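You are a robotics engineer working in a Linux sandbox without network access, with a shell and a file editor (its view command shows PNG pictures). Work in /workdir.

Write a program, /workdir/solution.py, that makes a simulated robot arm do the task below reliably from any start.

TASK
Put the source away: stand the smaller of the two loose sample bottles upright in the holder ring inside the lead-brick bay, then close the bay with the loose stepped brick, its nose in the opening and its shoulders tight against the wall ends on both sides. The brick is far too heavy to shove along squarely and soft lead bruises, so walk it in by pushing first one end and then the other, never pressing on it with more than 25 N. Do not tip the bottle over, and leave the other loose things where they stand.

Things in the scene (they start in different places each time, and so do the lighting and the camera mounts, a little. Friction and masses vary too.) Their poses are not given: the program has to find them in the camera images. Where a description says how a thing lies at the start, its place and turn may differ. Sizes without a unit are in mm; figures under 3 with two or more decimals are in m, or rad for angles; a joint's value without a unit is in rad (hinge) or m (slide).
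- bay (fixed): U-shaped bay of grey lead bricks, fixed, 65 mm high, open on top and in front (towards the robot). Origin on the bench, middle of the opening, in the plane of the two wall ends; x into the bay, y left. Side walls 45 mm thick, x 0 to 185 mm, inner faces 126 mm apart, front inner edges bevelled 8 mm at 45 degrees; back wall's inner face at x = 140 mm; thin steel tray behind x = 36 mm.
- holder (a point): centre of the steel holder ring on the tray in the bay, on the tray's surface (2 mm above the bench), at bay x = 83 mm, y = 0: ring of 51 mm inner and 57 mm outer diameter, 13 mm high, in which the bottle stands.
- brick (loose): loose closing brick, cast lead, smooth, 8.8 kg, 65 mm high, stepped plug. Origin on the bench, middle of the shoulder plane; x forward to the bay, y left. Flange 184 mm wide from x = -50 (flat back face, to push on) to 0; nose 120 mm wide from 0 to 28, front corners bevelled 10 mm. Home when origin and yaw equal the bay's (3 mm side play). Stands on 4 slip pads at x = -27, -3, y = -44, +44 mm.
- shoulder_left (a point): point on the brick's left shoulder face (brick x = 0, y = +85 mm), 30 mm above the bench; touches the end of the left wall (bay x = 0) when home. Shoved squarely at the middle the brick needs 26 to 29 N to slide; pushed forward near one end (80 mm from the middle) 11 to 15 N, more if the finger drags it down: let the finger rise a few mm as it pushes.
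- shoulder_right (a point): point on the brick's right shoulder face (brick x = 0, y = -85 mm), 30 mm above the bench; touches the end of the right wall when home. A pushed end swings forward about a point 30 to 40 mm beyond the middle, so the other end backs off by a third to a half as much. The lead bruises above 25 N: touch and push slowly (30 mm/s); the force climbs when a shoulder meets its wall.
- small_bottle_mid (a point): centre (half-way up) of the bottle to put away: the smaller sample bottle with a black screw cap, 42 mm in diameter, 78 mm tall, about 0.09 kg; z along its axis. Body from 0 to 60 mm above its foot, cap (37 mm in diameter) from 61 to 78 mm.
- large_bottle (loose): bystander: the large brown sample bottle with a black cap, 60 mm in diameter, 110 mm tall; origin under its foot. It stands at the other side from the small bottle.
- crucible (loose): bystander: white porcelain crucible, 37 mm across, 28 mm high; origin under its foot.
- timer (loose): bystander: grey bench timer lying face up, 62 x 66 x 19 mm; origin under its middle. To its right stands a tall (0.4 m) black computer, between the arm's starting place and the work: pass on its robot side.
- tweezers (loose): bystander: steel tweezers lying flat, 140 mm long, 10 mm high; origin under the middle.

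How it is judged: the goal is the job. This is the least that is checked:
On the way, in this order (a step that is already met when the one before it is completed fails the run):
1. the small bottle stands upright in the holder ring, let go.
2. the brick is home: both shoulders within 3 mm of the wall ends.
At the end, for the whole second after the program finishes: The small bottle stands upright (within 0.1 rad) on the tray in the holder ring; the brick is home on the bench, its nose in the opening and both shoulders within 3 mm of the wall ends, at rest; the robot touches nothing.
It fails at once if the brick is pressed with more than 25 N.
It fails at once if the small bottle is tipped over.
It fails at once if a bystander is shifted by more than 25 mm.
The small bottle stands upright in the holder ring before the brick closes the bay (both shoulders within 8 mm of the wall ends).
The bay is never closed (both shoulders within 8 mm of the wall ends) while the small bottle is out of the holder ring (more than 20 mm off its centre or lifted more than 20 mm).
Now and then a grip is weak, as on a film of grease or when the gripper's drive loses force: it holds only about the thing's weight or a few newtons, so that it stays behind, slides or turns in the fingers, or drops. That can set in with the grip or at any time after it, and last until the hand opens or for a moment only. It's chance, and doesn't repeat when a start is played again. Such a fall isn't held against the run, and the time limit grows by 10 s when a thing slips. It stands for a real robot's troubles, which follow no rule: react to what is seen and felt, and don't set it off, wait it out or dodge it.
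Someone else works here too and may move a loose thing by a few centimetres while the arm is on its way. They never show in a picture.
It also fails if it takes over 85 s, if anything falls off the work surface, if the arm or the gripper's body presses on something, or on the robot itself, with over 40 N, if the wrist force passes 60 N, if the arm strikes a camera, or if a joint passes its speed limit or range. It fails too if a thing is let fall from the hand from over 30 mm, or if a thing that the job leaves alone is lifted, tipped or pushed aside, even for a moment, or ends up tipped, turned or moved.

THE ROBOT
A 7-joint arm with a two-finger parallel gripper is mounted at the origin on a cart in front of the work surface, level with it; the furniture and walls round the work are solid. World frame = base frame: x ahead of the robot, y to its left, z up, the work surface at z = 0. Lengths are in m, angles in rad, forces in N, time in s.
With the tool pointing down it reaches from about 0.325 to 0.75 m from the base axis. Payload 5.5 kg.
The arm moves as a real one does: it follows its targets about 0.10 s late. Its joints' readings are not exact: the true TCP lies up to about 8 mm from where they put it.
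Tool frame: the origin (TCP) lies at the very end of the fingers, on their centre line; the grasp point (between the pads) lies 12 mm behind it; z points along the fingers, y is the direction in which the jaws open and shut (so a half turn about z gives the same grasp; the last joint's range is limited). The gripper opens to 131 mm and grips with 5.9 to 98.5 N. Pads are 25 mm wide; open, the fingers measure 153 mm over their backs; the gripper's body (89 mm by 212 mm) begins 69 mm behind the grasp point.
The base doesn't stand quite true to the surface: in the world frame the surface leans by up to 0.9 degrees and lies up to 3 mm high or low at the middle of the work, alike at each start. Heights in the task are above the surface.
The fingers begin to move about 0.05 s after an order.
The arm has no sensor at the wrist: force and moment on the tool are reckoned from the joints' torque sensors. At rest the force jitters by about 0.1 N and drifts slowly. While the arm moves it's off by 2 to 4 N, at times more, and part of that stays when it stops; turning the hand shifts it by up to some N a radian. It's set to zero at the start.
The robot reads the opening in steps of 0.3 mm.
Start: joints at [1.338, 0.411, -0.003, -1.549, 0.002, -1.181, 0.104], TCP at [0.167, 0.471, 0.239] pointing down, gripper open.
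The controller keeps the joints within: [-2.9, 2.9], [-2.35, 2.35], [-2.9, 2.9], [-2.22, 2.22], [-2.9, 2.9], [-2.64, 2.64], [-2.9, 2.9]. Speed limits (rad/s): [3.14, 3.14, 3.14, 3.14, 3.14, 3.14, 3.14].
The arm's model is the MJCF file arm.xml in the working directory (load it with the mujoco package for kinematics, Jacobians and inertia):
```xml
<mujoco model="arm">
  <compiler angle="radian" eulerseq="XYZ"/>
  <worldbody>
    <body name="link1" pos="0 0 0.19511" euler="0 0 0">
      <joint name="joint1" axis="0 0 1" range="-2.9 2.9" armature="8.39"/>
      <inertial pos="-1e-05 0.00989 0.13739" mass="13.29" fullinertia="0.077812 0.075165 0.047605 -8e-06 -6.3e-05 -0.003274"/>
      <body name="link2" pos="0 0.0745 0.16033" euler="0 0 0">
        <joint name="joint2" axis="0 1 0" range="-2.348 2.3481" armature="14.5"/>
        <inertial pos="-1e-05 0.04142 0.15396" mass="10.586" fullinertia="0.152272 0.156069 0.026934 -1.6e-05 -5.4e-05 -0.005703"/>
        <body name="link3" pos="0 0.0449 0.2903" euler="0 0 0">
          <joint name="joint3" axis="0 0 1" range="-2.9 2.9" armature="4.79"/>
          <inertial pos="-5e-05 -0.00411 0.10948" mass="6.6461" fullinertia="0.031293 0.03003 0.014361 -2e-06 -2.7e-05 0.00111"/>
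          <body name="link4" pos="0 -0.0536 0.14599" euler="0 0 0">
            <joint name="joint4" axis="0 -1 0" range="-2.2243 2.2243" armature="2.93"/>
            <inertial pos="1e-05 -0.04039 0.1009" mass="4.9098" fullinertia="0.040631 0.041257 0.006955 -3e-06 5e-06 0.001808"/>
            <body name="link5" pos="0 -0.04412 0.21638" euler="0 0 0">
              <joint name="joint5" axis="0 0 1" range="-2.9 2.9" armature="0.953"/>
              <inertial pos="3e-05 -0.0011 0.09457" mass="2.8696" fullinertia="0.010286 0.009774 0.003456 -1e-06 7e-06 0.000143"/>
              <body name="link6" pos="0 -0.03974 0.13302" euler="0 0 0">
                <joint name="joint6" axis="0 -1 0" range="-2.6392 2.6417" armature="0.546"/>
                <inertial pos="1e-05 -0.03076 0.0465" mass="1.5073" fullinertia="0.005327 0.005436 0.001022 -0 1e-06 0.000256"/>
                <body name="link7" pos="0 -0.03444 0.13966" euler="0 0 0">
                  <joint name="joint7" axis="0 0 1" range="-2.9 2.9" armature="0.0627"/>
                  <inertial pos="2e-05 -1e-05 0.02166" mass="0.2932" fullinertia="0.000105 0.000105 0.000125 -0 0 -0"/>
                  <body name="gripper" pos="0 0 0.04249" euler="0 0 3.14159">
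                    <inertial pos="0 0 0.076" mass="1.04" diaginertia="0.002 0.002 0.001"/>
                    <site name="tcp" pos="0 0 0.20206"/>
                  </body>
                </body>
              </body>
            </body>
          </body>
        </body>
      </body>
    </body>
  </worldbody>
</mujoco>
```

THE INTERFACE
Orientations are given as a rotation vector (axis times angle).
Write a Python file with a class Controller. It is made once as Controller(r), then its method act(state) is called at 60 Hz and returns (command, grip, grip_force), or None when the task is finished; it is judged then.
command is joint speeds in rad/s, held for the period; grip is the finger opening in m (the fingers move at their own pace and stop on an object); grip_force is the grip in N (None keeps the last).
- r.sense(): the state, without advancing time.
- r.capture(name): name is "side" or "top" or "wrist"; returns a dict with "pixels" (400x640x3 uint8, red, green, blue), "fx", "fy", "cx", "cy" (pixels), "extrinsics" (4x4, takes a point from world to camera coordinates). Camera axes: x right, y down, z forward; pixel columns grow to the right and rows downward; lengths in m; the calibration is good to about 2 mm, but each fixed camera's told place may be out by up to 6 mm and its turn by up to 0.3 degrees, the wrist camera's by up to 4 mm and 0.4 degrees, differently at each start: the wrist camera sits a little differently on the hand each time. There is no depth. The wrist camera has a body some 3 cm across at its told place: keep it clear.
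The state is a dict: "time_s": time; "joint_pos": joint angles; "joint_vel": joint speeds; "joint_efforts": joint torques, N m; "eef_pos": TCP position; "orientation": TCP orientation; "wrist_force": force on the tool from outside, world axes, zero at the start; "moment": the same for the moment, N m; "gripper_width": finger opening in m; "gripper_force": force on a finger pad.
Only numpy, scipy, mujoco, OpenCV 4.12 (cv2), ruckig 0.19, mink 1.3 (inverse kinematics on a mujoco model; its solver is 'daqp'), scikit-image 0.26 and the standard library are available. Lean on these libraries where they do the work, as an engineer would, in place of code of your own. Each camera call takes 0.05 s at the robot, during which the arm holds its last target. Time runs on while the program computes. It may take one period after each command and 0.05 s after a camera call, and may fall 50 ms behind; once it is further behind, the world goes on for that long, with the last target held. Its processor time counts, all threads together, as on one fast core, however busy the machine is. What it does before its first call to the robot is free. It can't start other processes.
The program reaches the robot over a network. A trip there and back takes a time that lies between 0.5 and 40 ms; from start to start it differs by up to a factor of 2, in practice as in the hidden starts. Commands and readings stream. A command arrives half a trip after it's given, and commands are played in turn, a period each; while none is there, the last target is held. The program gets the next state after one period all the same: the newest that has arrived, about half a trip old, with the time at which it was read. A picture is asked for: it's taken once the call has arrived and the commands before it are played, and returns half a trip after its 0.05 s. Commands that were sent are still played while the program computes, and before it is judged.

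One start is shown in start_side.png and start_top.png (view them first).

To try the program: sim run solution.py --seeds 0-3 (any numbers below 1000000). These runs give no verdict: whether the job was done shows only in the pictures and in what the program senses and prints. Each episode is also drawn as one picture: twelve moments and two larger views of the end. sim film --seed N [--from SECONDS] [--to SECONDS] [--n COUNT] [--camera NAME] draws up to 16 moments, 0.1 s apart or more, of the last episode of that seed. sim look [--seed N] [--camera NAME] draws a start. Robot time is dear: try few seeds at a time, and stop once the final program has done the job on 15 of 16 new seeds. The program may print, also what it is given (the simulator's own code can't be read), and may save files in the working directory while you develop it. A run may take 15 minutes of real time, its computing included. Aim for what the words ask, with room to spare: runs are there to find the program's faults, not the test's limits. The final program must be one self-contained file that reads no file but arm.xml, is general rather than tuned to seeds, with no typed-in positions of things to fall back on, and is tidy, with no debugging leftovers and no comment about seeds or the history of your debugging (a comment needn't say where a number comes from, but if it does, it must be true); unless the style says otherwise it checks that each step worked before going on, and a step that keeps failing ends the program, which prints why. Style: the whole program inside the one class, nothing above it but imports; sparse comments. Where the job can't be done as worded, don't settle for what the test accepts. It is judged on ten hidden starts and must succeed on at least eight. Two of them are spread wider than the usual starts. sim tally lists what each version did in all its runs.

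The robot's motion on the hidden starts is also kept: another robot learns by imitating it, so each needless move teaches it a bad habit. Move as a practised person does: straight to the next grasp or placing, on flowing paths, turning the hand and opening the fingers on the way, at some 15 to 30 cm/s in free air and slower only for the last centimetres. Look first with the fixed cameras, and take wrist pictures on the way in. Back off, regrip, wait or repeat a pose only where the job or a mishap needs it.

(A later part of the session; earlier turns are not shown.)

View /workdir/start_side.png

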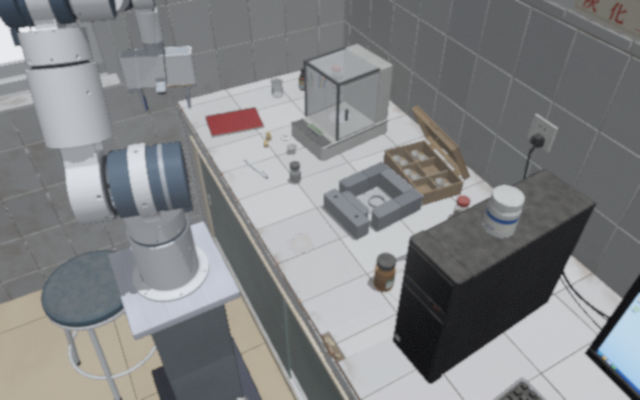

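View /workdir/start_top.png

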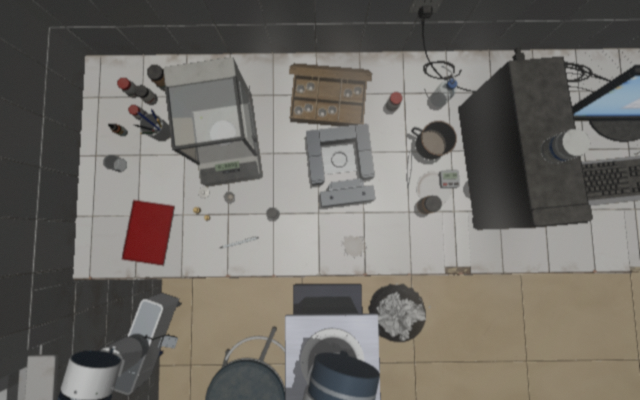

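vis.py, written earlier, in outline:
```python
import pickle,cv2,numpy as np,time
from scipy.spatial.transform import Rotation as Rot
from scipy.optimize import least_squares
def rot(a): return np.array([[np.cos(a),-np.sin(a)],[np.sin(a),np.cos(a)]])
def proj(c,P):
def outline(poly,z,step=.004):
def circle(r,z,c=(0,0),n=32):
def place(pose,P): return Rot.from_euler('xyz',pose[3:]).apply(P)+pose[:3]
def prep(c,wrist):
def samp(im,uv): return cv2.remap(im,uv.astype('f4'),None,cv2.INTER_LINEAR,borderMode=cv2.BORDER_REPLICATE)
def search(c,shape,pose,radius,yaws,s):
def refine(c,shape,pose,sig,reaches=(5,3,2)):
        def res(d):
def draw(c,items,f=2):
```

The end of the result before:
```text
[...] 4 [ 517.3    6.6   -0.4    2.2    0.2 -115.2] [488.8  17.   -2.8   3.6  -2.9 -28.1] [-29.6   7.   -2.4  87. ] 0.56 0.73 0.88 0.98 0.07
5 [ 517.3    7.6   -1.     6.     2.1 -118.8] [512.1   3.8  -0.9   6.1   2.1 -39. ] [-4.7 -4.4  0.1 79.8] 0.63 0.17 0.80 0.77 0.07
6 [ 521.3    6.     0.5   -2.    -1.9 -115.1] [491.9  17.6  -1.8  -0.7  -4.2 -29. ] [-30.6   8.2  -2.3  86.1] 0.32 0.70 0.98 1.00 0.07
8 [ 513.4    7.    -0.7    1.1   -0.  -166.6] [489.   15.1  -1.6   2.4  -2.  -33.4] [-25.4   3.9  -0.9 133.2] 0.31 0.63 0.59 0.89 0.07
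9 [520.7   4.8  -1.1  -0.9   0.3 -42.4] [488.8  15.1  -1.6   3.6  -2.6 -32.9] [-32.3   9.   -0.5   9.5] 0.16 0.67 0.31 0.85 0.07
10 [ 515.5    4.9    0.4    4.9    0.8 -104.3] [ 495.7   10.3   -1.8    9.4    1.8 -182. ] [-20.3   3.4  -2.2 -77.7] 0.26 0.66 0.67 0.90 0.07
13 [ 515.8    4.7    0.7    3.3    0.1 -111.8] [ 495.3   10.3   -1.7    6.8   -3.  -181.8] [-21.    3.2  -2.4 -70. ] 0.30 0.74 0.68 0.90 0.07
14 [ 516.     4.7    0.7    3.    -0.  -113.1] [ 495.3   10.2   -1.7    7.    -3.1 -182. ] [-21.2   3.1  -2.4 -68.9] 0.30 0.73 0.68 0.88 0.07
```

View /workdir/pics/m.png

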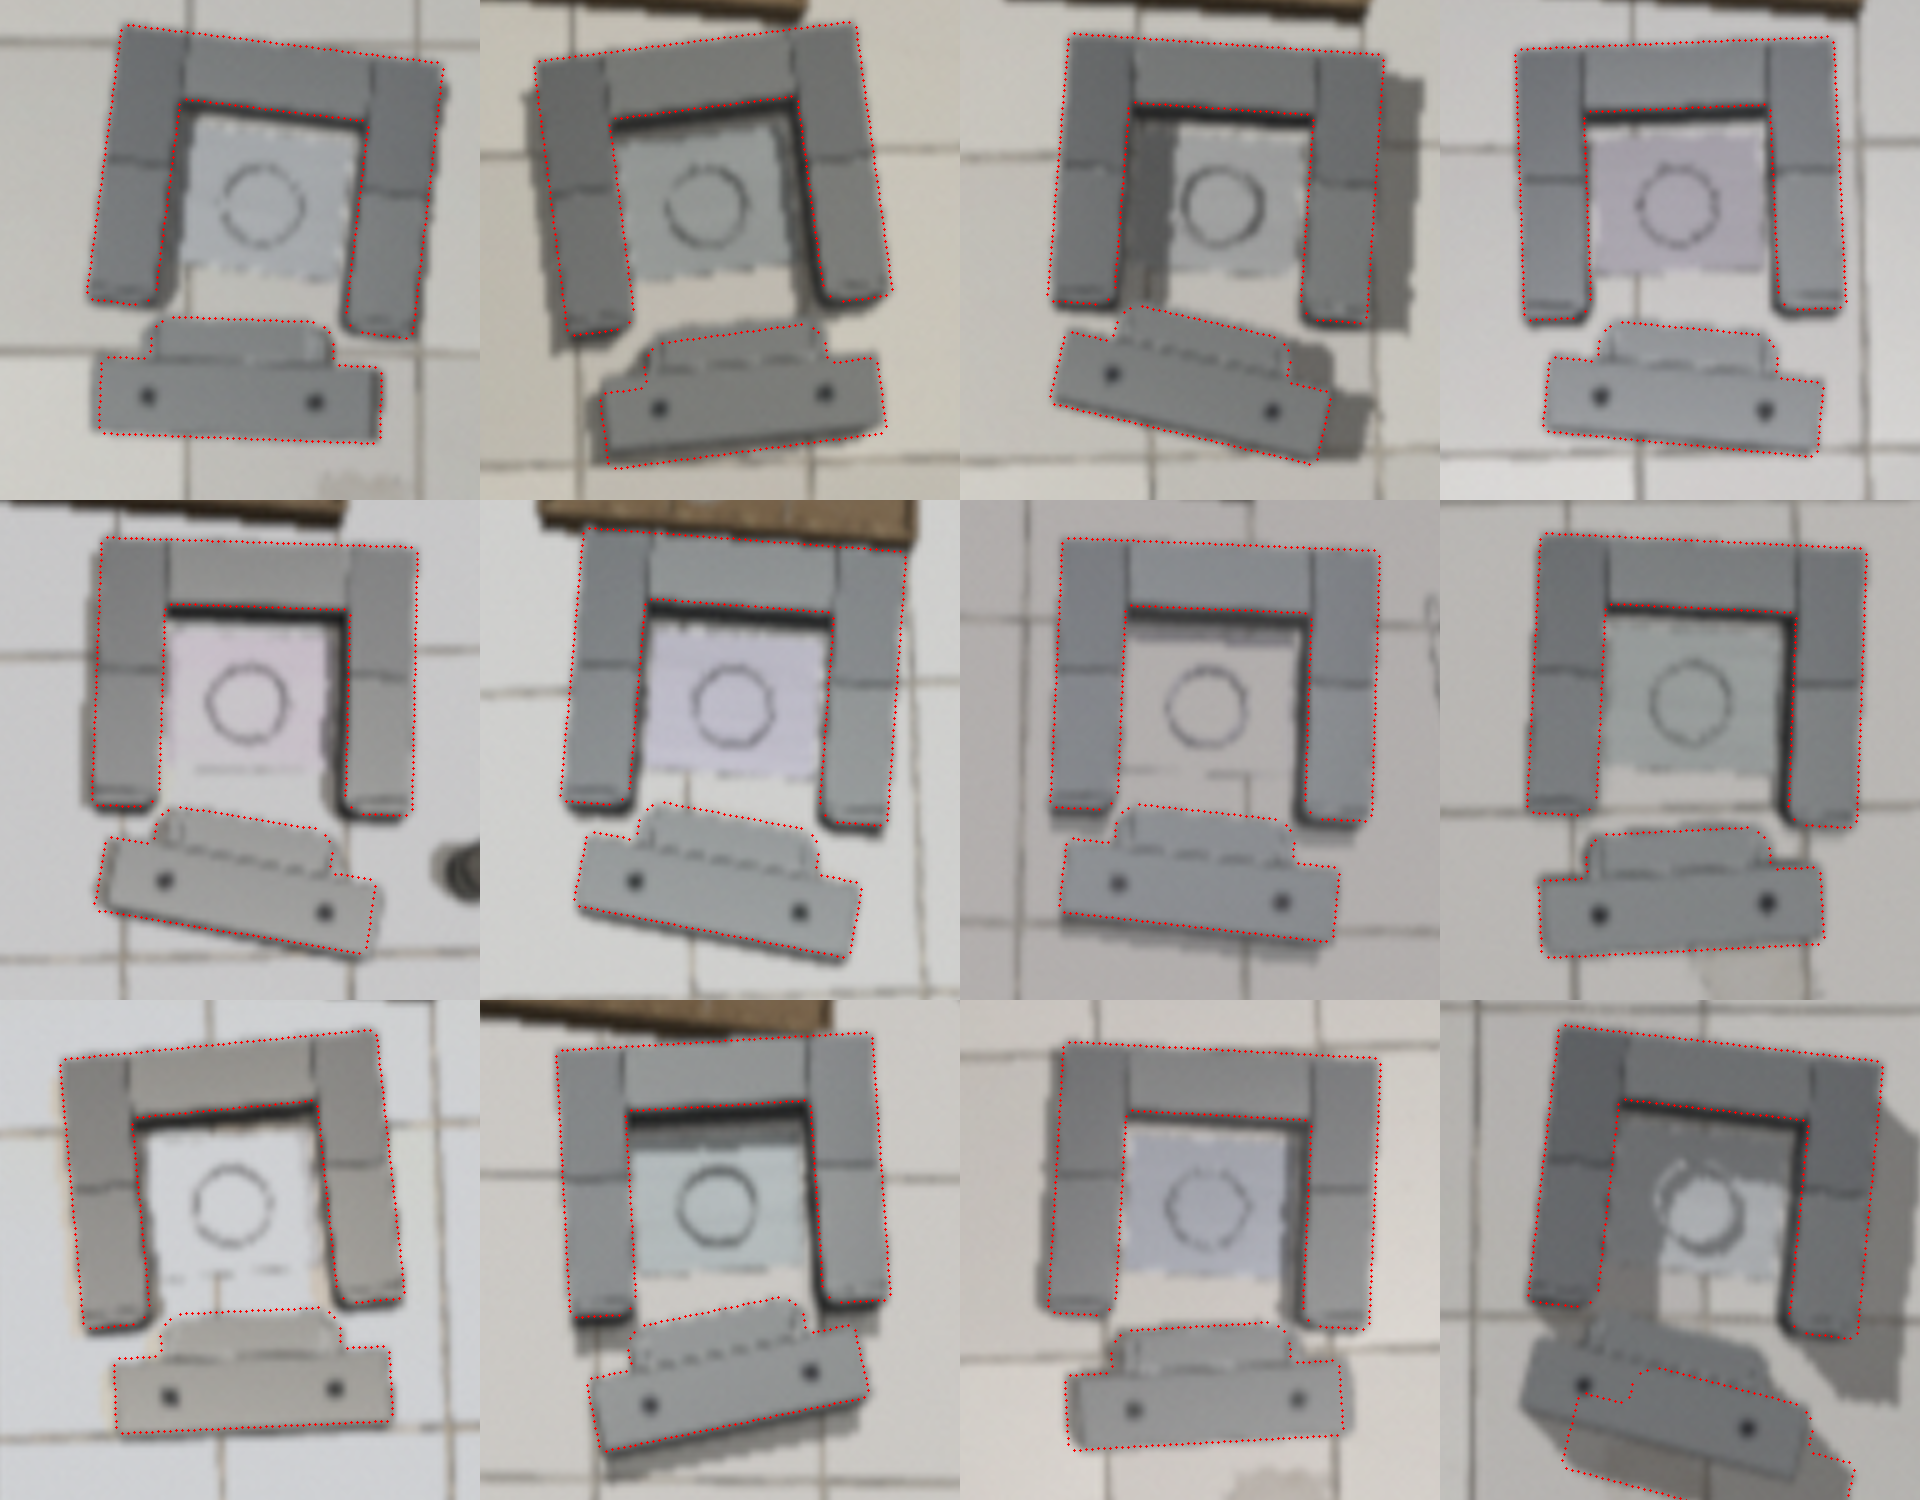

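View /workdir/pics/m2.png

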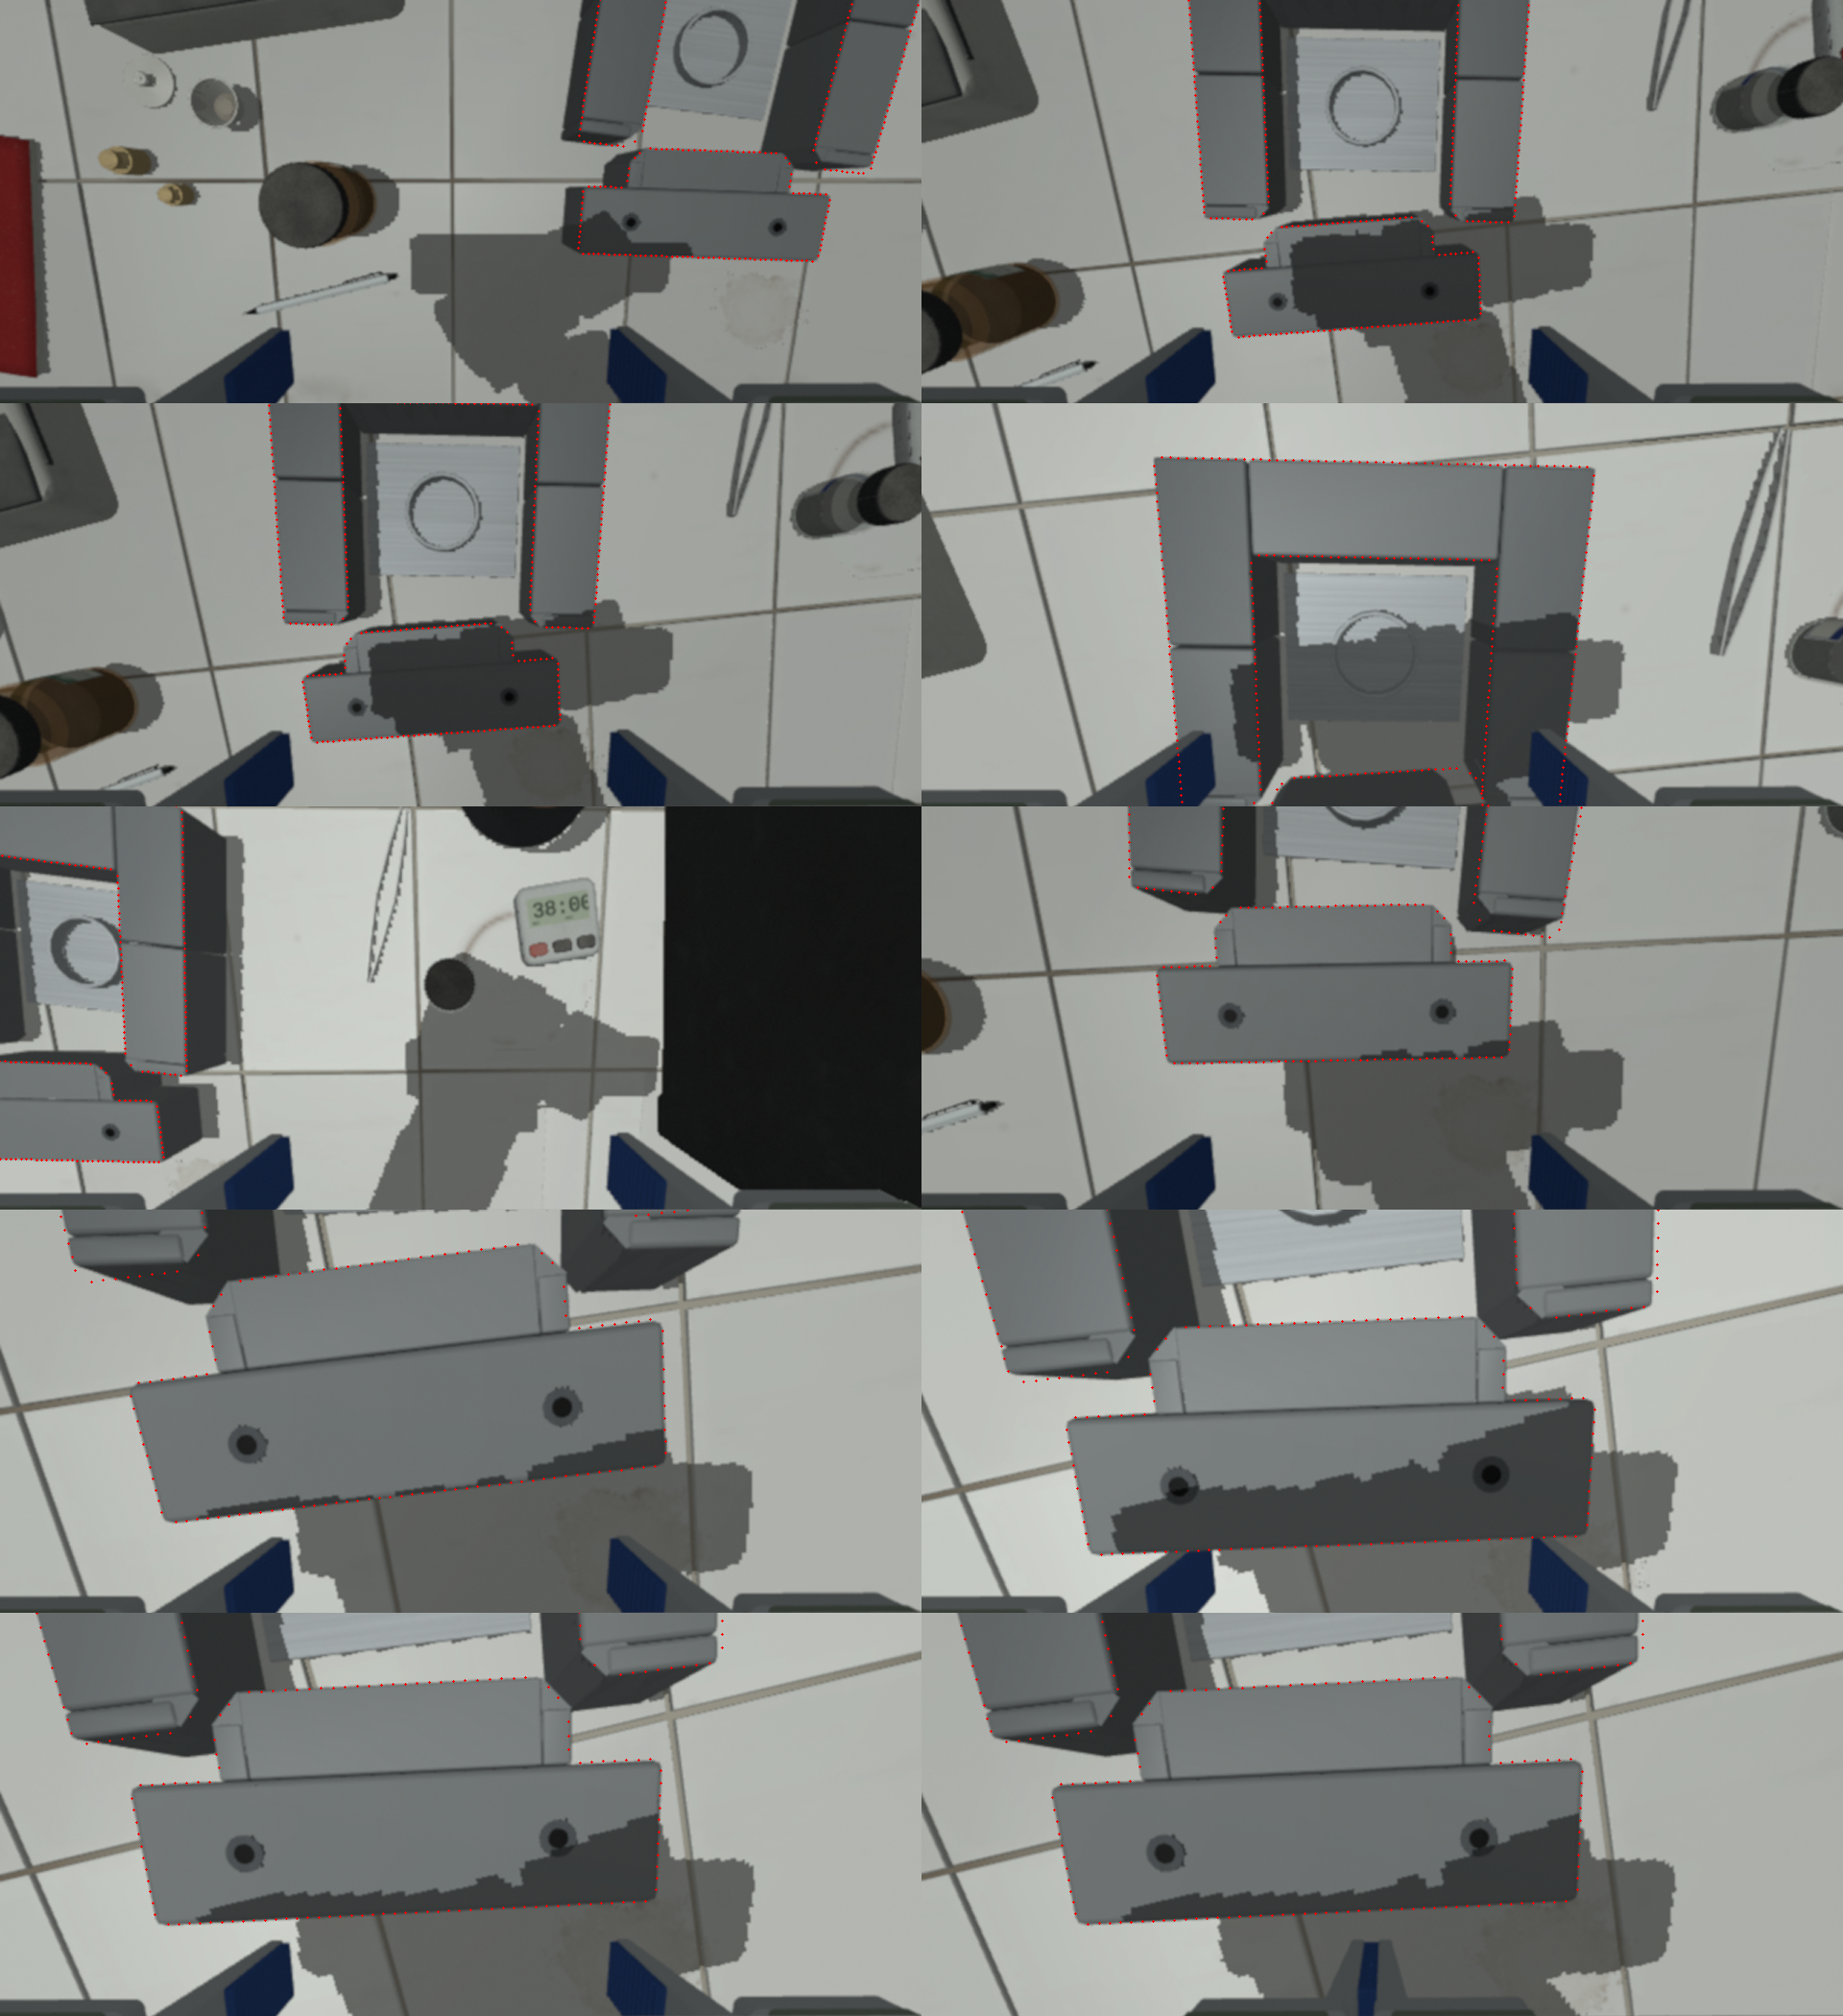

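```bash
cd /workdir; cat > v3.py <<'E'
from vis import *
np.set_printoptions(precision=2)
log,pics=pickle.load(open('d/exp1.pk','rb'))
for st,p,q in log[:14]: print(round(st['time_s'],3),st['joint_pos']*1e3,st['eef_pos']*1e3,st['wrist_force'])
# holes
for i,k in((9,[488.8,15.1,-1.6,3.6,-2.6,-32.9]),(13,[495.3,10.3,-1.7,6.8,-3,-181.8]),(8,[489,15.1,-1.6,2.4,-2,-33.4])):
    c=prep(pics[i][2],1);k=np.array(k)/1e3
    for s in(1,-1):
        X,Y=np.meshgrid(np.arange(-.035,-.015,.0001),s*.055+np.arange(-.01,.01,.0001),indexing='ij')
        im=samp(c['log'],proj(c,place(k,np.c_[X.ravel(),Y.ravel(),X.ravel()*0+.0645])).reshape(*X.shape,2))
        m=im<im.min()+.35;print(i,X[m].mean()*1e3,Y[m].mean()*1e3,np.sqrt(m.sum()/np.pi)*.1)
ims=[];im2=[]
for i in range(12):
    st,cs=pickle.load(open(f'd/start{i}.pk','rb'));c=cs['wrist']
    px=c['pixels'].astype('f4');b=(px[...,2]-px[...,0])/(px[...,2]+px[...,0]+10)
    m=(b>.3).astype('u1');m[:205]=0
    T=np.eye(4);T[:3,:3]=Rot.from_rotvec(st['orientation']).as_matrix();T[:3,3]=st['eef_pos']
    uv=proj(c,np.array([[.0125,-.0655,0],[.0125,.0655,0]])@T[:3,:3].T+T[:3,3])
    L=np.argwhere(m[:,:320]);R=np.argwhere(m[:,320:])+[0,320]
    print(i,uv.ravel(),L[:,1].max(),L[:,0].min(),R[:,1].min(),R[:,0].min(),len(L),len(R),np.diff(px[240:300,320,1]).__abs__().argmax()+240)
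    ims.append(cv2.resize(np.hstack([c['pixels'][210:290,140:220],c['pixels'][210:290,400:480]])[...,::-1],None,fx=3,fy=3,interpolation=cv2.INTER_NEAREST))
cv2.imwrite('pics/m.png',np.vstack([np.hstack(ims[i:i+4]) for i in range(0,12,4)]))
E
python v3.py
cat > v4.py <<'E'
from vis import *
def caps(c,centre,radius,s):
    shape=circle(.0185,.078,n=40);n=int(.0185/s)+2;m=n+int(radius/s);g=np.arange(-m,m+1)*s
    X,Y=np.meshgrid(g+centre[0],g+centre[1],indexing='ij')
    uv=proj(c,np.dstack([X,Y,X*0+.078]));im=cv2.GaussianBlur(samp(c['log'],uv),(0,0),.7)
    G=cv2.Sobel(im,-1,0,1)+1j*cv2.Sobel(im,-1,1,0);G=G/np.sqrt(abs(G)**2+.6**2)
    F=np.dstack([G.real,G.imag]).astype('f4')
    ij=np.round(shape[:,:2]/s).astype(int)+n;T=np.zeros((2*n+1,2*n+1,2),'f4');np.add.at(T,(ij[:,0],ij[:,1]),shape[:,3:5]/40)
    sc=cv2.matchTemplate(F,T,cv2.TM_CCORR)
    from skimage.feature import peak_local_max
    return [(sc[i,j],X[i+n,j+n],Y[i+n,j+n],np.exp(im[i+n-4:i+n+5,j+n-4:j+n+5].mean()-np.median(im))) for i,j in peak_local_max(sc,8,num_peaks=6) ]
rows=[]
for i in range(12):
    st,cs=pickle.load(open(f'd/start{i}.pk','rb'));c=prep(cs['top'],0)
    cd=[q for q in caps(c,(.5,0),.56,.002) if .3<np.hypot(q[1],q[2])<.78 and q[1]>.3]
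    print(i,[tuple(np.round(q,2).tolist()) for q in cd]);row=[]
    for q in (cd+cd[-1:]*4)[:4]:
        for n in('top','side'):
            u=proj(cs[n],np.array([q[1],q[2],.05]));row.append(cv2.resize(cv2.getRectSubPix(cs[n]['pixels'],(44,44),tuple(u))[...,::-1],None,fx=3.5,fy=3.5,interpolation=cv2.INTER_CUBIC))
    rows.append(np.hstack(row))
cv2.imwrite('pics/m2.png',np.vstack(rows))
E
python v4.py
```

View /workdir/pics/m.png

View /workdir/pics/m2.png

```text
0.0 [ 1337.57   418.38    -1.99 -1555.93     2.79 -1181.05   103.91] [165.01 467.43 232.68] [0. 0. 0.]
0.183 [ 1337.52   418.23    -2.12 -1555.81     2.73 -1181.02   103.9 ] [165.13 467.48 232.81] [-0.14  0.02  0.57]
0.2 [ 1337.49   418.15    -2.16 -1555.75     2.7  -1181.02   103.91] [165.18 467.5  232.87] [-0.59 -0.19 -0.09]
0.217 [ 1337.49   418.09    -2.2  -1555.71     2.67 -1181.02   103.9 ] [165.22 467.52 232.92] [-0.41 -0.46  0.05]
0.233 [ 1337.49   418.07    -2.2  -1555.7      2.67 -1181.03   103.9 ] [165.21 467.52 232.93] [-0.61 -0.7  -0.19]
0.25 [ 1337.48   418.03    -2.14 -1555.87     2.65 -1180.59   103.9 ] [165.22 467.62 232.89] [-0.6  -1.7   0.51]
0.267 [ 1337.38   417.7     -1.94 -1556.96     2.6  -1178.16   103.89] [165.29 468.04 232.69] [ 0.23 -0.61  1.19]
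0.283 [ 1337.29   416.88    -1.79 -1559.09     2.68 -1174.57   103.89] [165.33 468.43 232.39] [-0.16 -0.4  -0.34]
0.3 [ 1337.34   415.51    -1.84 -1561.98     2.78 -1171.04   103.95] [165.29 468.45 232.13] [-1.2  -1.42 -0.36]
0.317 [ 1337.44   413.73    -2.01 -1564.95     2.84 -1167.97   104.58] [165.26 468.28 232.07] [-1.32 -1.66 -0.81]
0.333 [ 1337.54   411.73    -2.15 -1567.4      2.81 -1165.61   105.37] [165.27 468.12 232.28] [-1.7  -3.02 -0.79]
0.35 [ 1337.5    409.74    -2.14 -1569.28     2.76 -1163.71   106.04] [165.3  468.11 232.66] [-1.36 -1.42  0.16]
0.367 [ 1337.22   407.85    -1.97 -1570.83     2.59 -1162.14   106.77] [165.42 468.12 233.1 ] [-1.52  0.05  0.22]
0.383 [ 1336.64   406.07    -1.73 -1572.41     2.33 -1160.68   107.68] [165.66 468.03 233.47] [-1.3   0.7   0.66]
9 -25.362845188284247 55.860139470013884 3.378077769929061
9 -25.50199421035676 -56.45300739787719 3.145831267161997
13 -25.4558106575961 55.86142290249426 3.351115155372035
13 -25.625086559647205 -56.50343090966326 3.1800479688298777
8 -25.36074380165262 55.755344352617016 3.3992129778040687
8 -25.383604289173025 -55.88526461432036 3.0335356944617264
0 [199.81 221.25 420.31 221.11] 203 230 422 229 1654 1392 280
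0 [(0.88, 0.58, -0.3, 0.53), (0.66, 0.56, 0.36, 0.85)]
1 [(0.83, 0.52, 0.21, 0.53), (0.74, 0.54, 0.35, 0.85)]
2 [(0.8, 0.58, -0.35, 0.52)]
3 [(0.78, 0.47, -0.22, 0.53), (0.78, 0.57, 0.35, 0.83)]
4 [(0.75, 0.57, 0.36, 0.94), (0.73, 0.55, -0.2, 0.62)]
5 [(0.79, 0.53, 0.28, 0.62), (0.74, 0.54, 0.37, 0.99)]
6 [(0.74, 0.54, -0.29, 0.69), (0.7, 0.53, 0.34, 0.95)]
7 [(0.92, 0.43, 0.16, 0.57), (0.82, 0.56, 0.37, 0.88)]
8 [(0.87, 0.44, -0.44, 0.6), (0.79, 0.44, -0.42, 0.46), (0.75, 0.56, 0.36, 0.96)]
9 [(0.82, 0.58, -0.25, 0.57), (0.76, 0.55, 0.33, 0.89)]
10 [(0.76, 0.52, 0.22, 0.59), (0.67, 0.57, 0.35, 0.85)]
11 [(0.79, 0.51, 0.34, 0.52)]
Traceback (most recent call last):
  File "/workdir/v3.py", line 20, in <module>
    print(i,uv.ravel(),L[:,1].max(),L[:,0].min(),R[:,1].min(),R[:,0].min(),len(L),len(R),np.diff(px[240:300,320,1]).__abs__().argmax()+240)
                                                 ~~~~~~~~~~^^
ValueError: zero-size array to reduction operation minimum which has no identity
```

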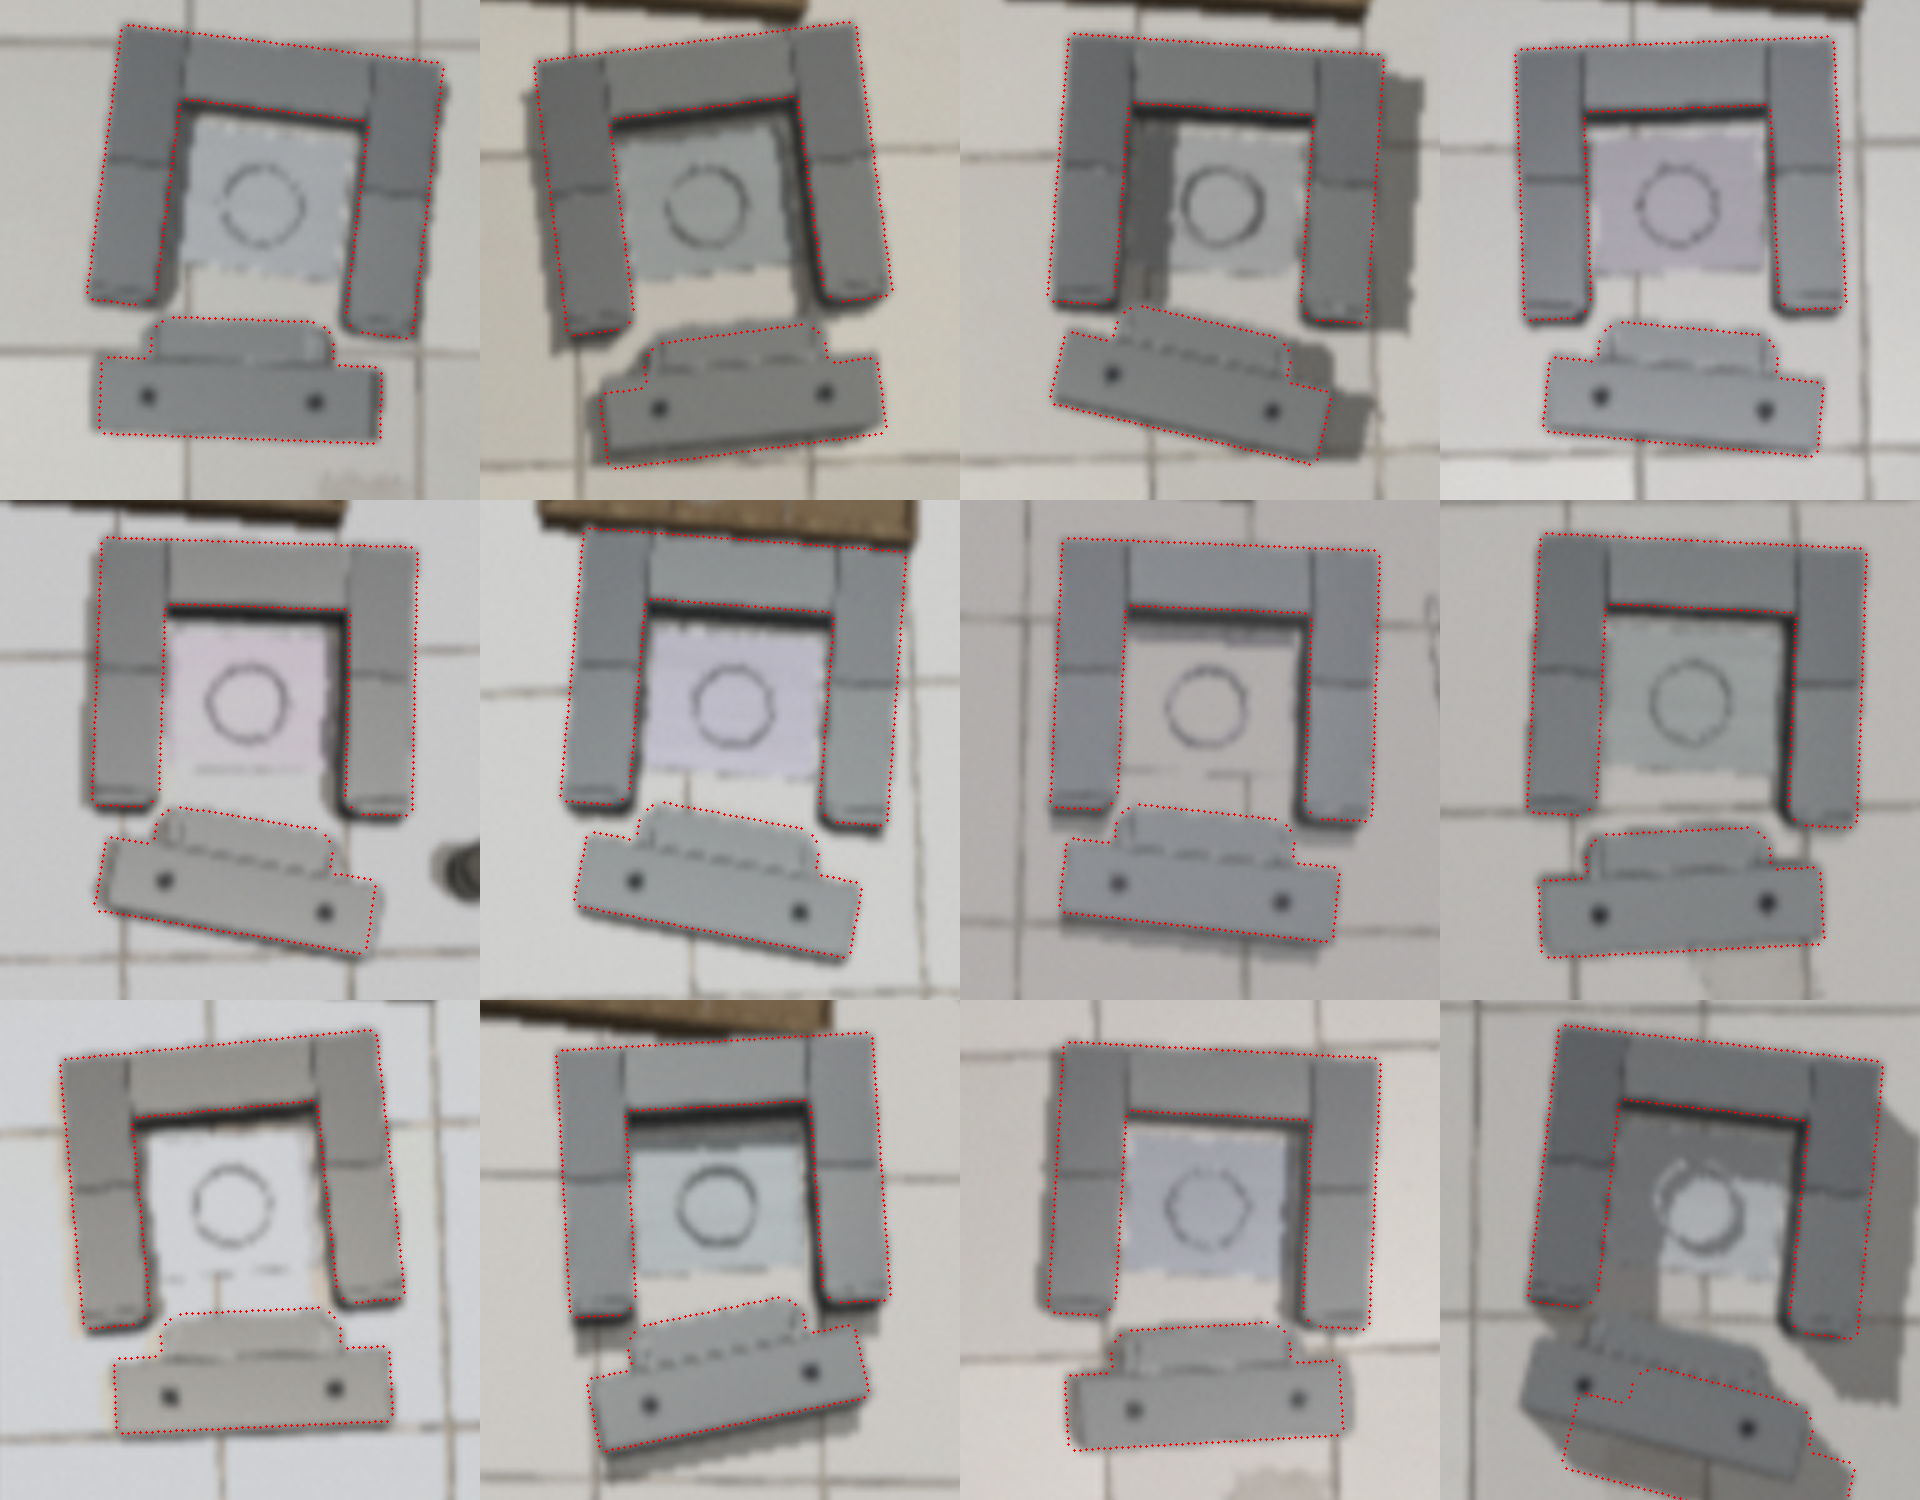

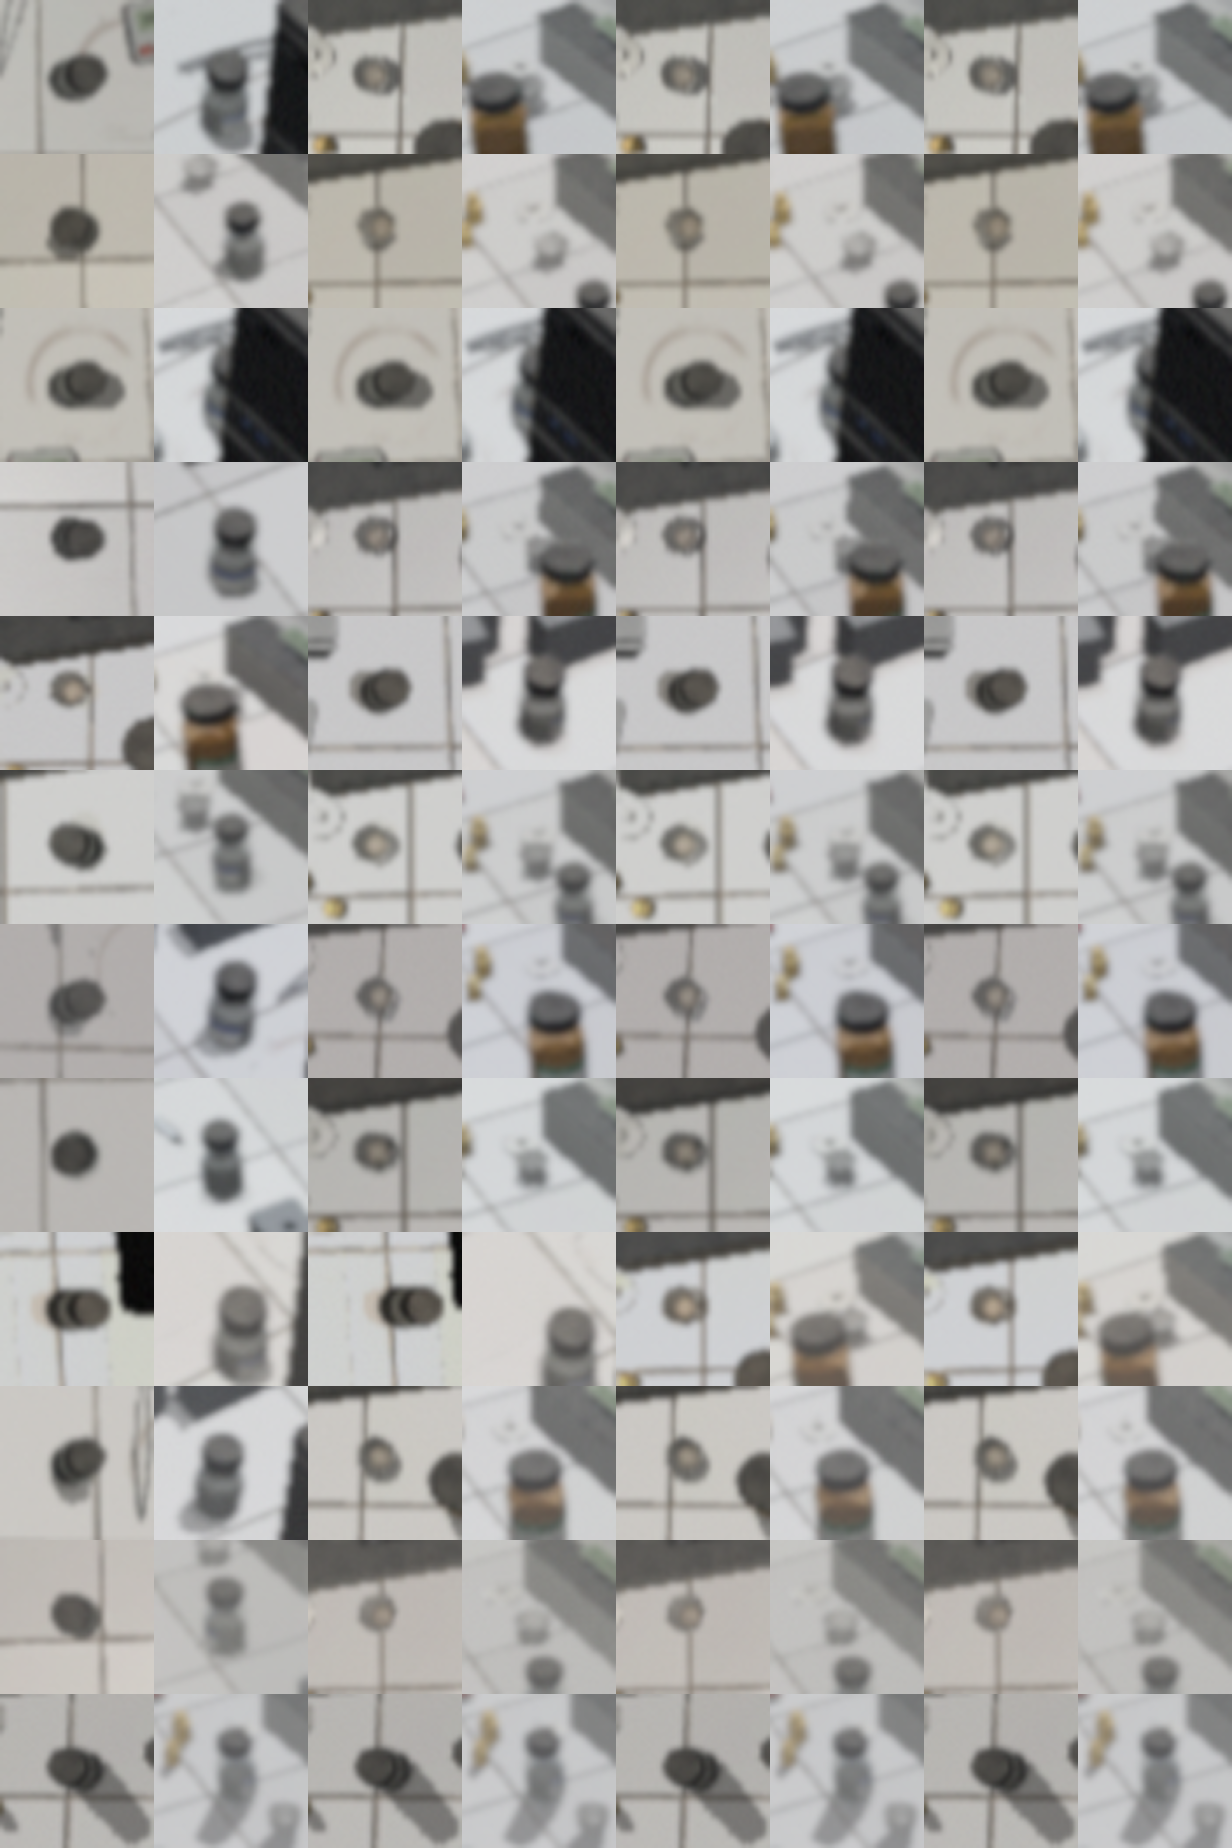

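```bash
cd /workdir; cat > v3.py <<'E'
from vis import *
np.set_printoptions(precision=2)
ims=[]
for i in range(12):
    st,cs=pickle.load(open(f'd/start{i}.pk','rb'));c=cs['wrist']
    px=cv2.GaussianBlur(c['pixels'].astype('f4'),(0,0),.6);px/=px[330:].mean((0,1));b=(px[...,2]-px[...,0])/(px[...,2]+px[...,0]+.1)
    m=(b>.25).astype('u1');m[:205]=0
    T=np.eye(4);T[:3,:3]=Rot.from_rotvec(st['orientation']).as_matrix();T[:3,3]=st['eef_pos']
    L=np.argwhere(m[:,:320]);R=np.argwhere(m[:,320:])+[0,320]
    print(i,L[:,1].max(),L[:,0].min(),R[:,1].min(),R[:,0].min(),len(L),len(R),np.diff(px[240:300,320,1]).__abs__().argmax()+240,b[255,185],b[255,440],b[250,220])
    cr=lambda a:np.hstack([a[210:290,140:220],a[210:290,400:480]])
    ims.append(cv2.resize(np.vstack([cr(c['pixels'])[...,::-1],cv2.cvtColor(np.clip(cr(b)*400+50,0,255).astype('u1'),8)]),None,fx=3,fy=3,interpolation=cv2.INTER_NEAREST))
cv2.imwrite('pics/m.png',np.vstack([np.hstack(ims[i:i+4]) for i in range(0,12,4)]))
E
python v3.py
```

View /workdir/pics/m.png

```text
0 203 230 422 229 1659 1408 280 0.51865786 0.49989656 0.07139564
1 197 228 446 270 1684 12 277 0.49485546 0.19876486 0.06719396
2 203 229 421 230 1617 1351 280 0.49370864 0.5349034 0.06904949
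3 200 226 421 226 1607 1299 273 0.48082373 0.50300014 0.06755792
4 204 219 421 221 1274 1080 259 0.518259 0.5292093 0.07379227
5 202 223 420 225 1271 788 263 0.38792962 0.28923833 0.059962407
6 202 227 423 227 1676 1432 276 0.5516729 0.5637234 0.05028926
7 199 226 420 226 1567 1231 272 0.5351597 0.53382814 0.05204447
8 199 227 419 228 1641 1303 276 0.5399888 0.5391068 0.1127239
9 194 250 432 258 506 120 274 0.24363907 0.19993427 0.042622168
10 199 228 415 228 1580 1247 275 0.5258483 0.51901466 0.07050072
11 206 229 422 230 1570 1309 279 0.495405 0.5099921 0.060476102
```

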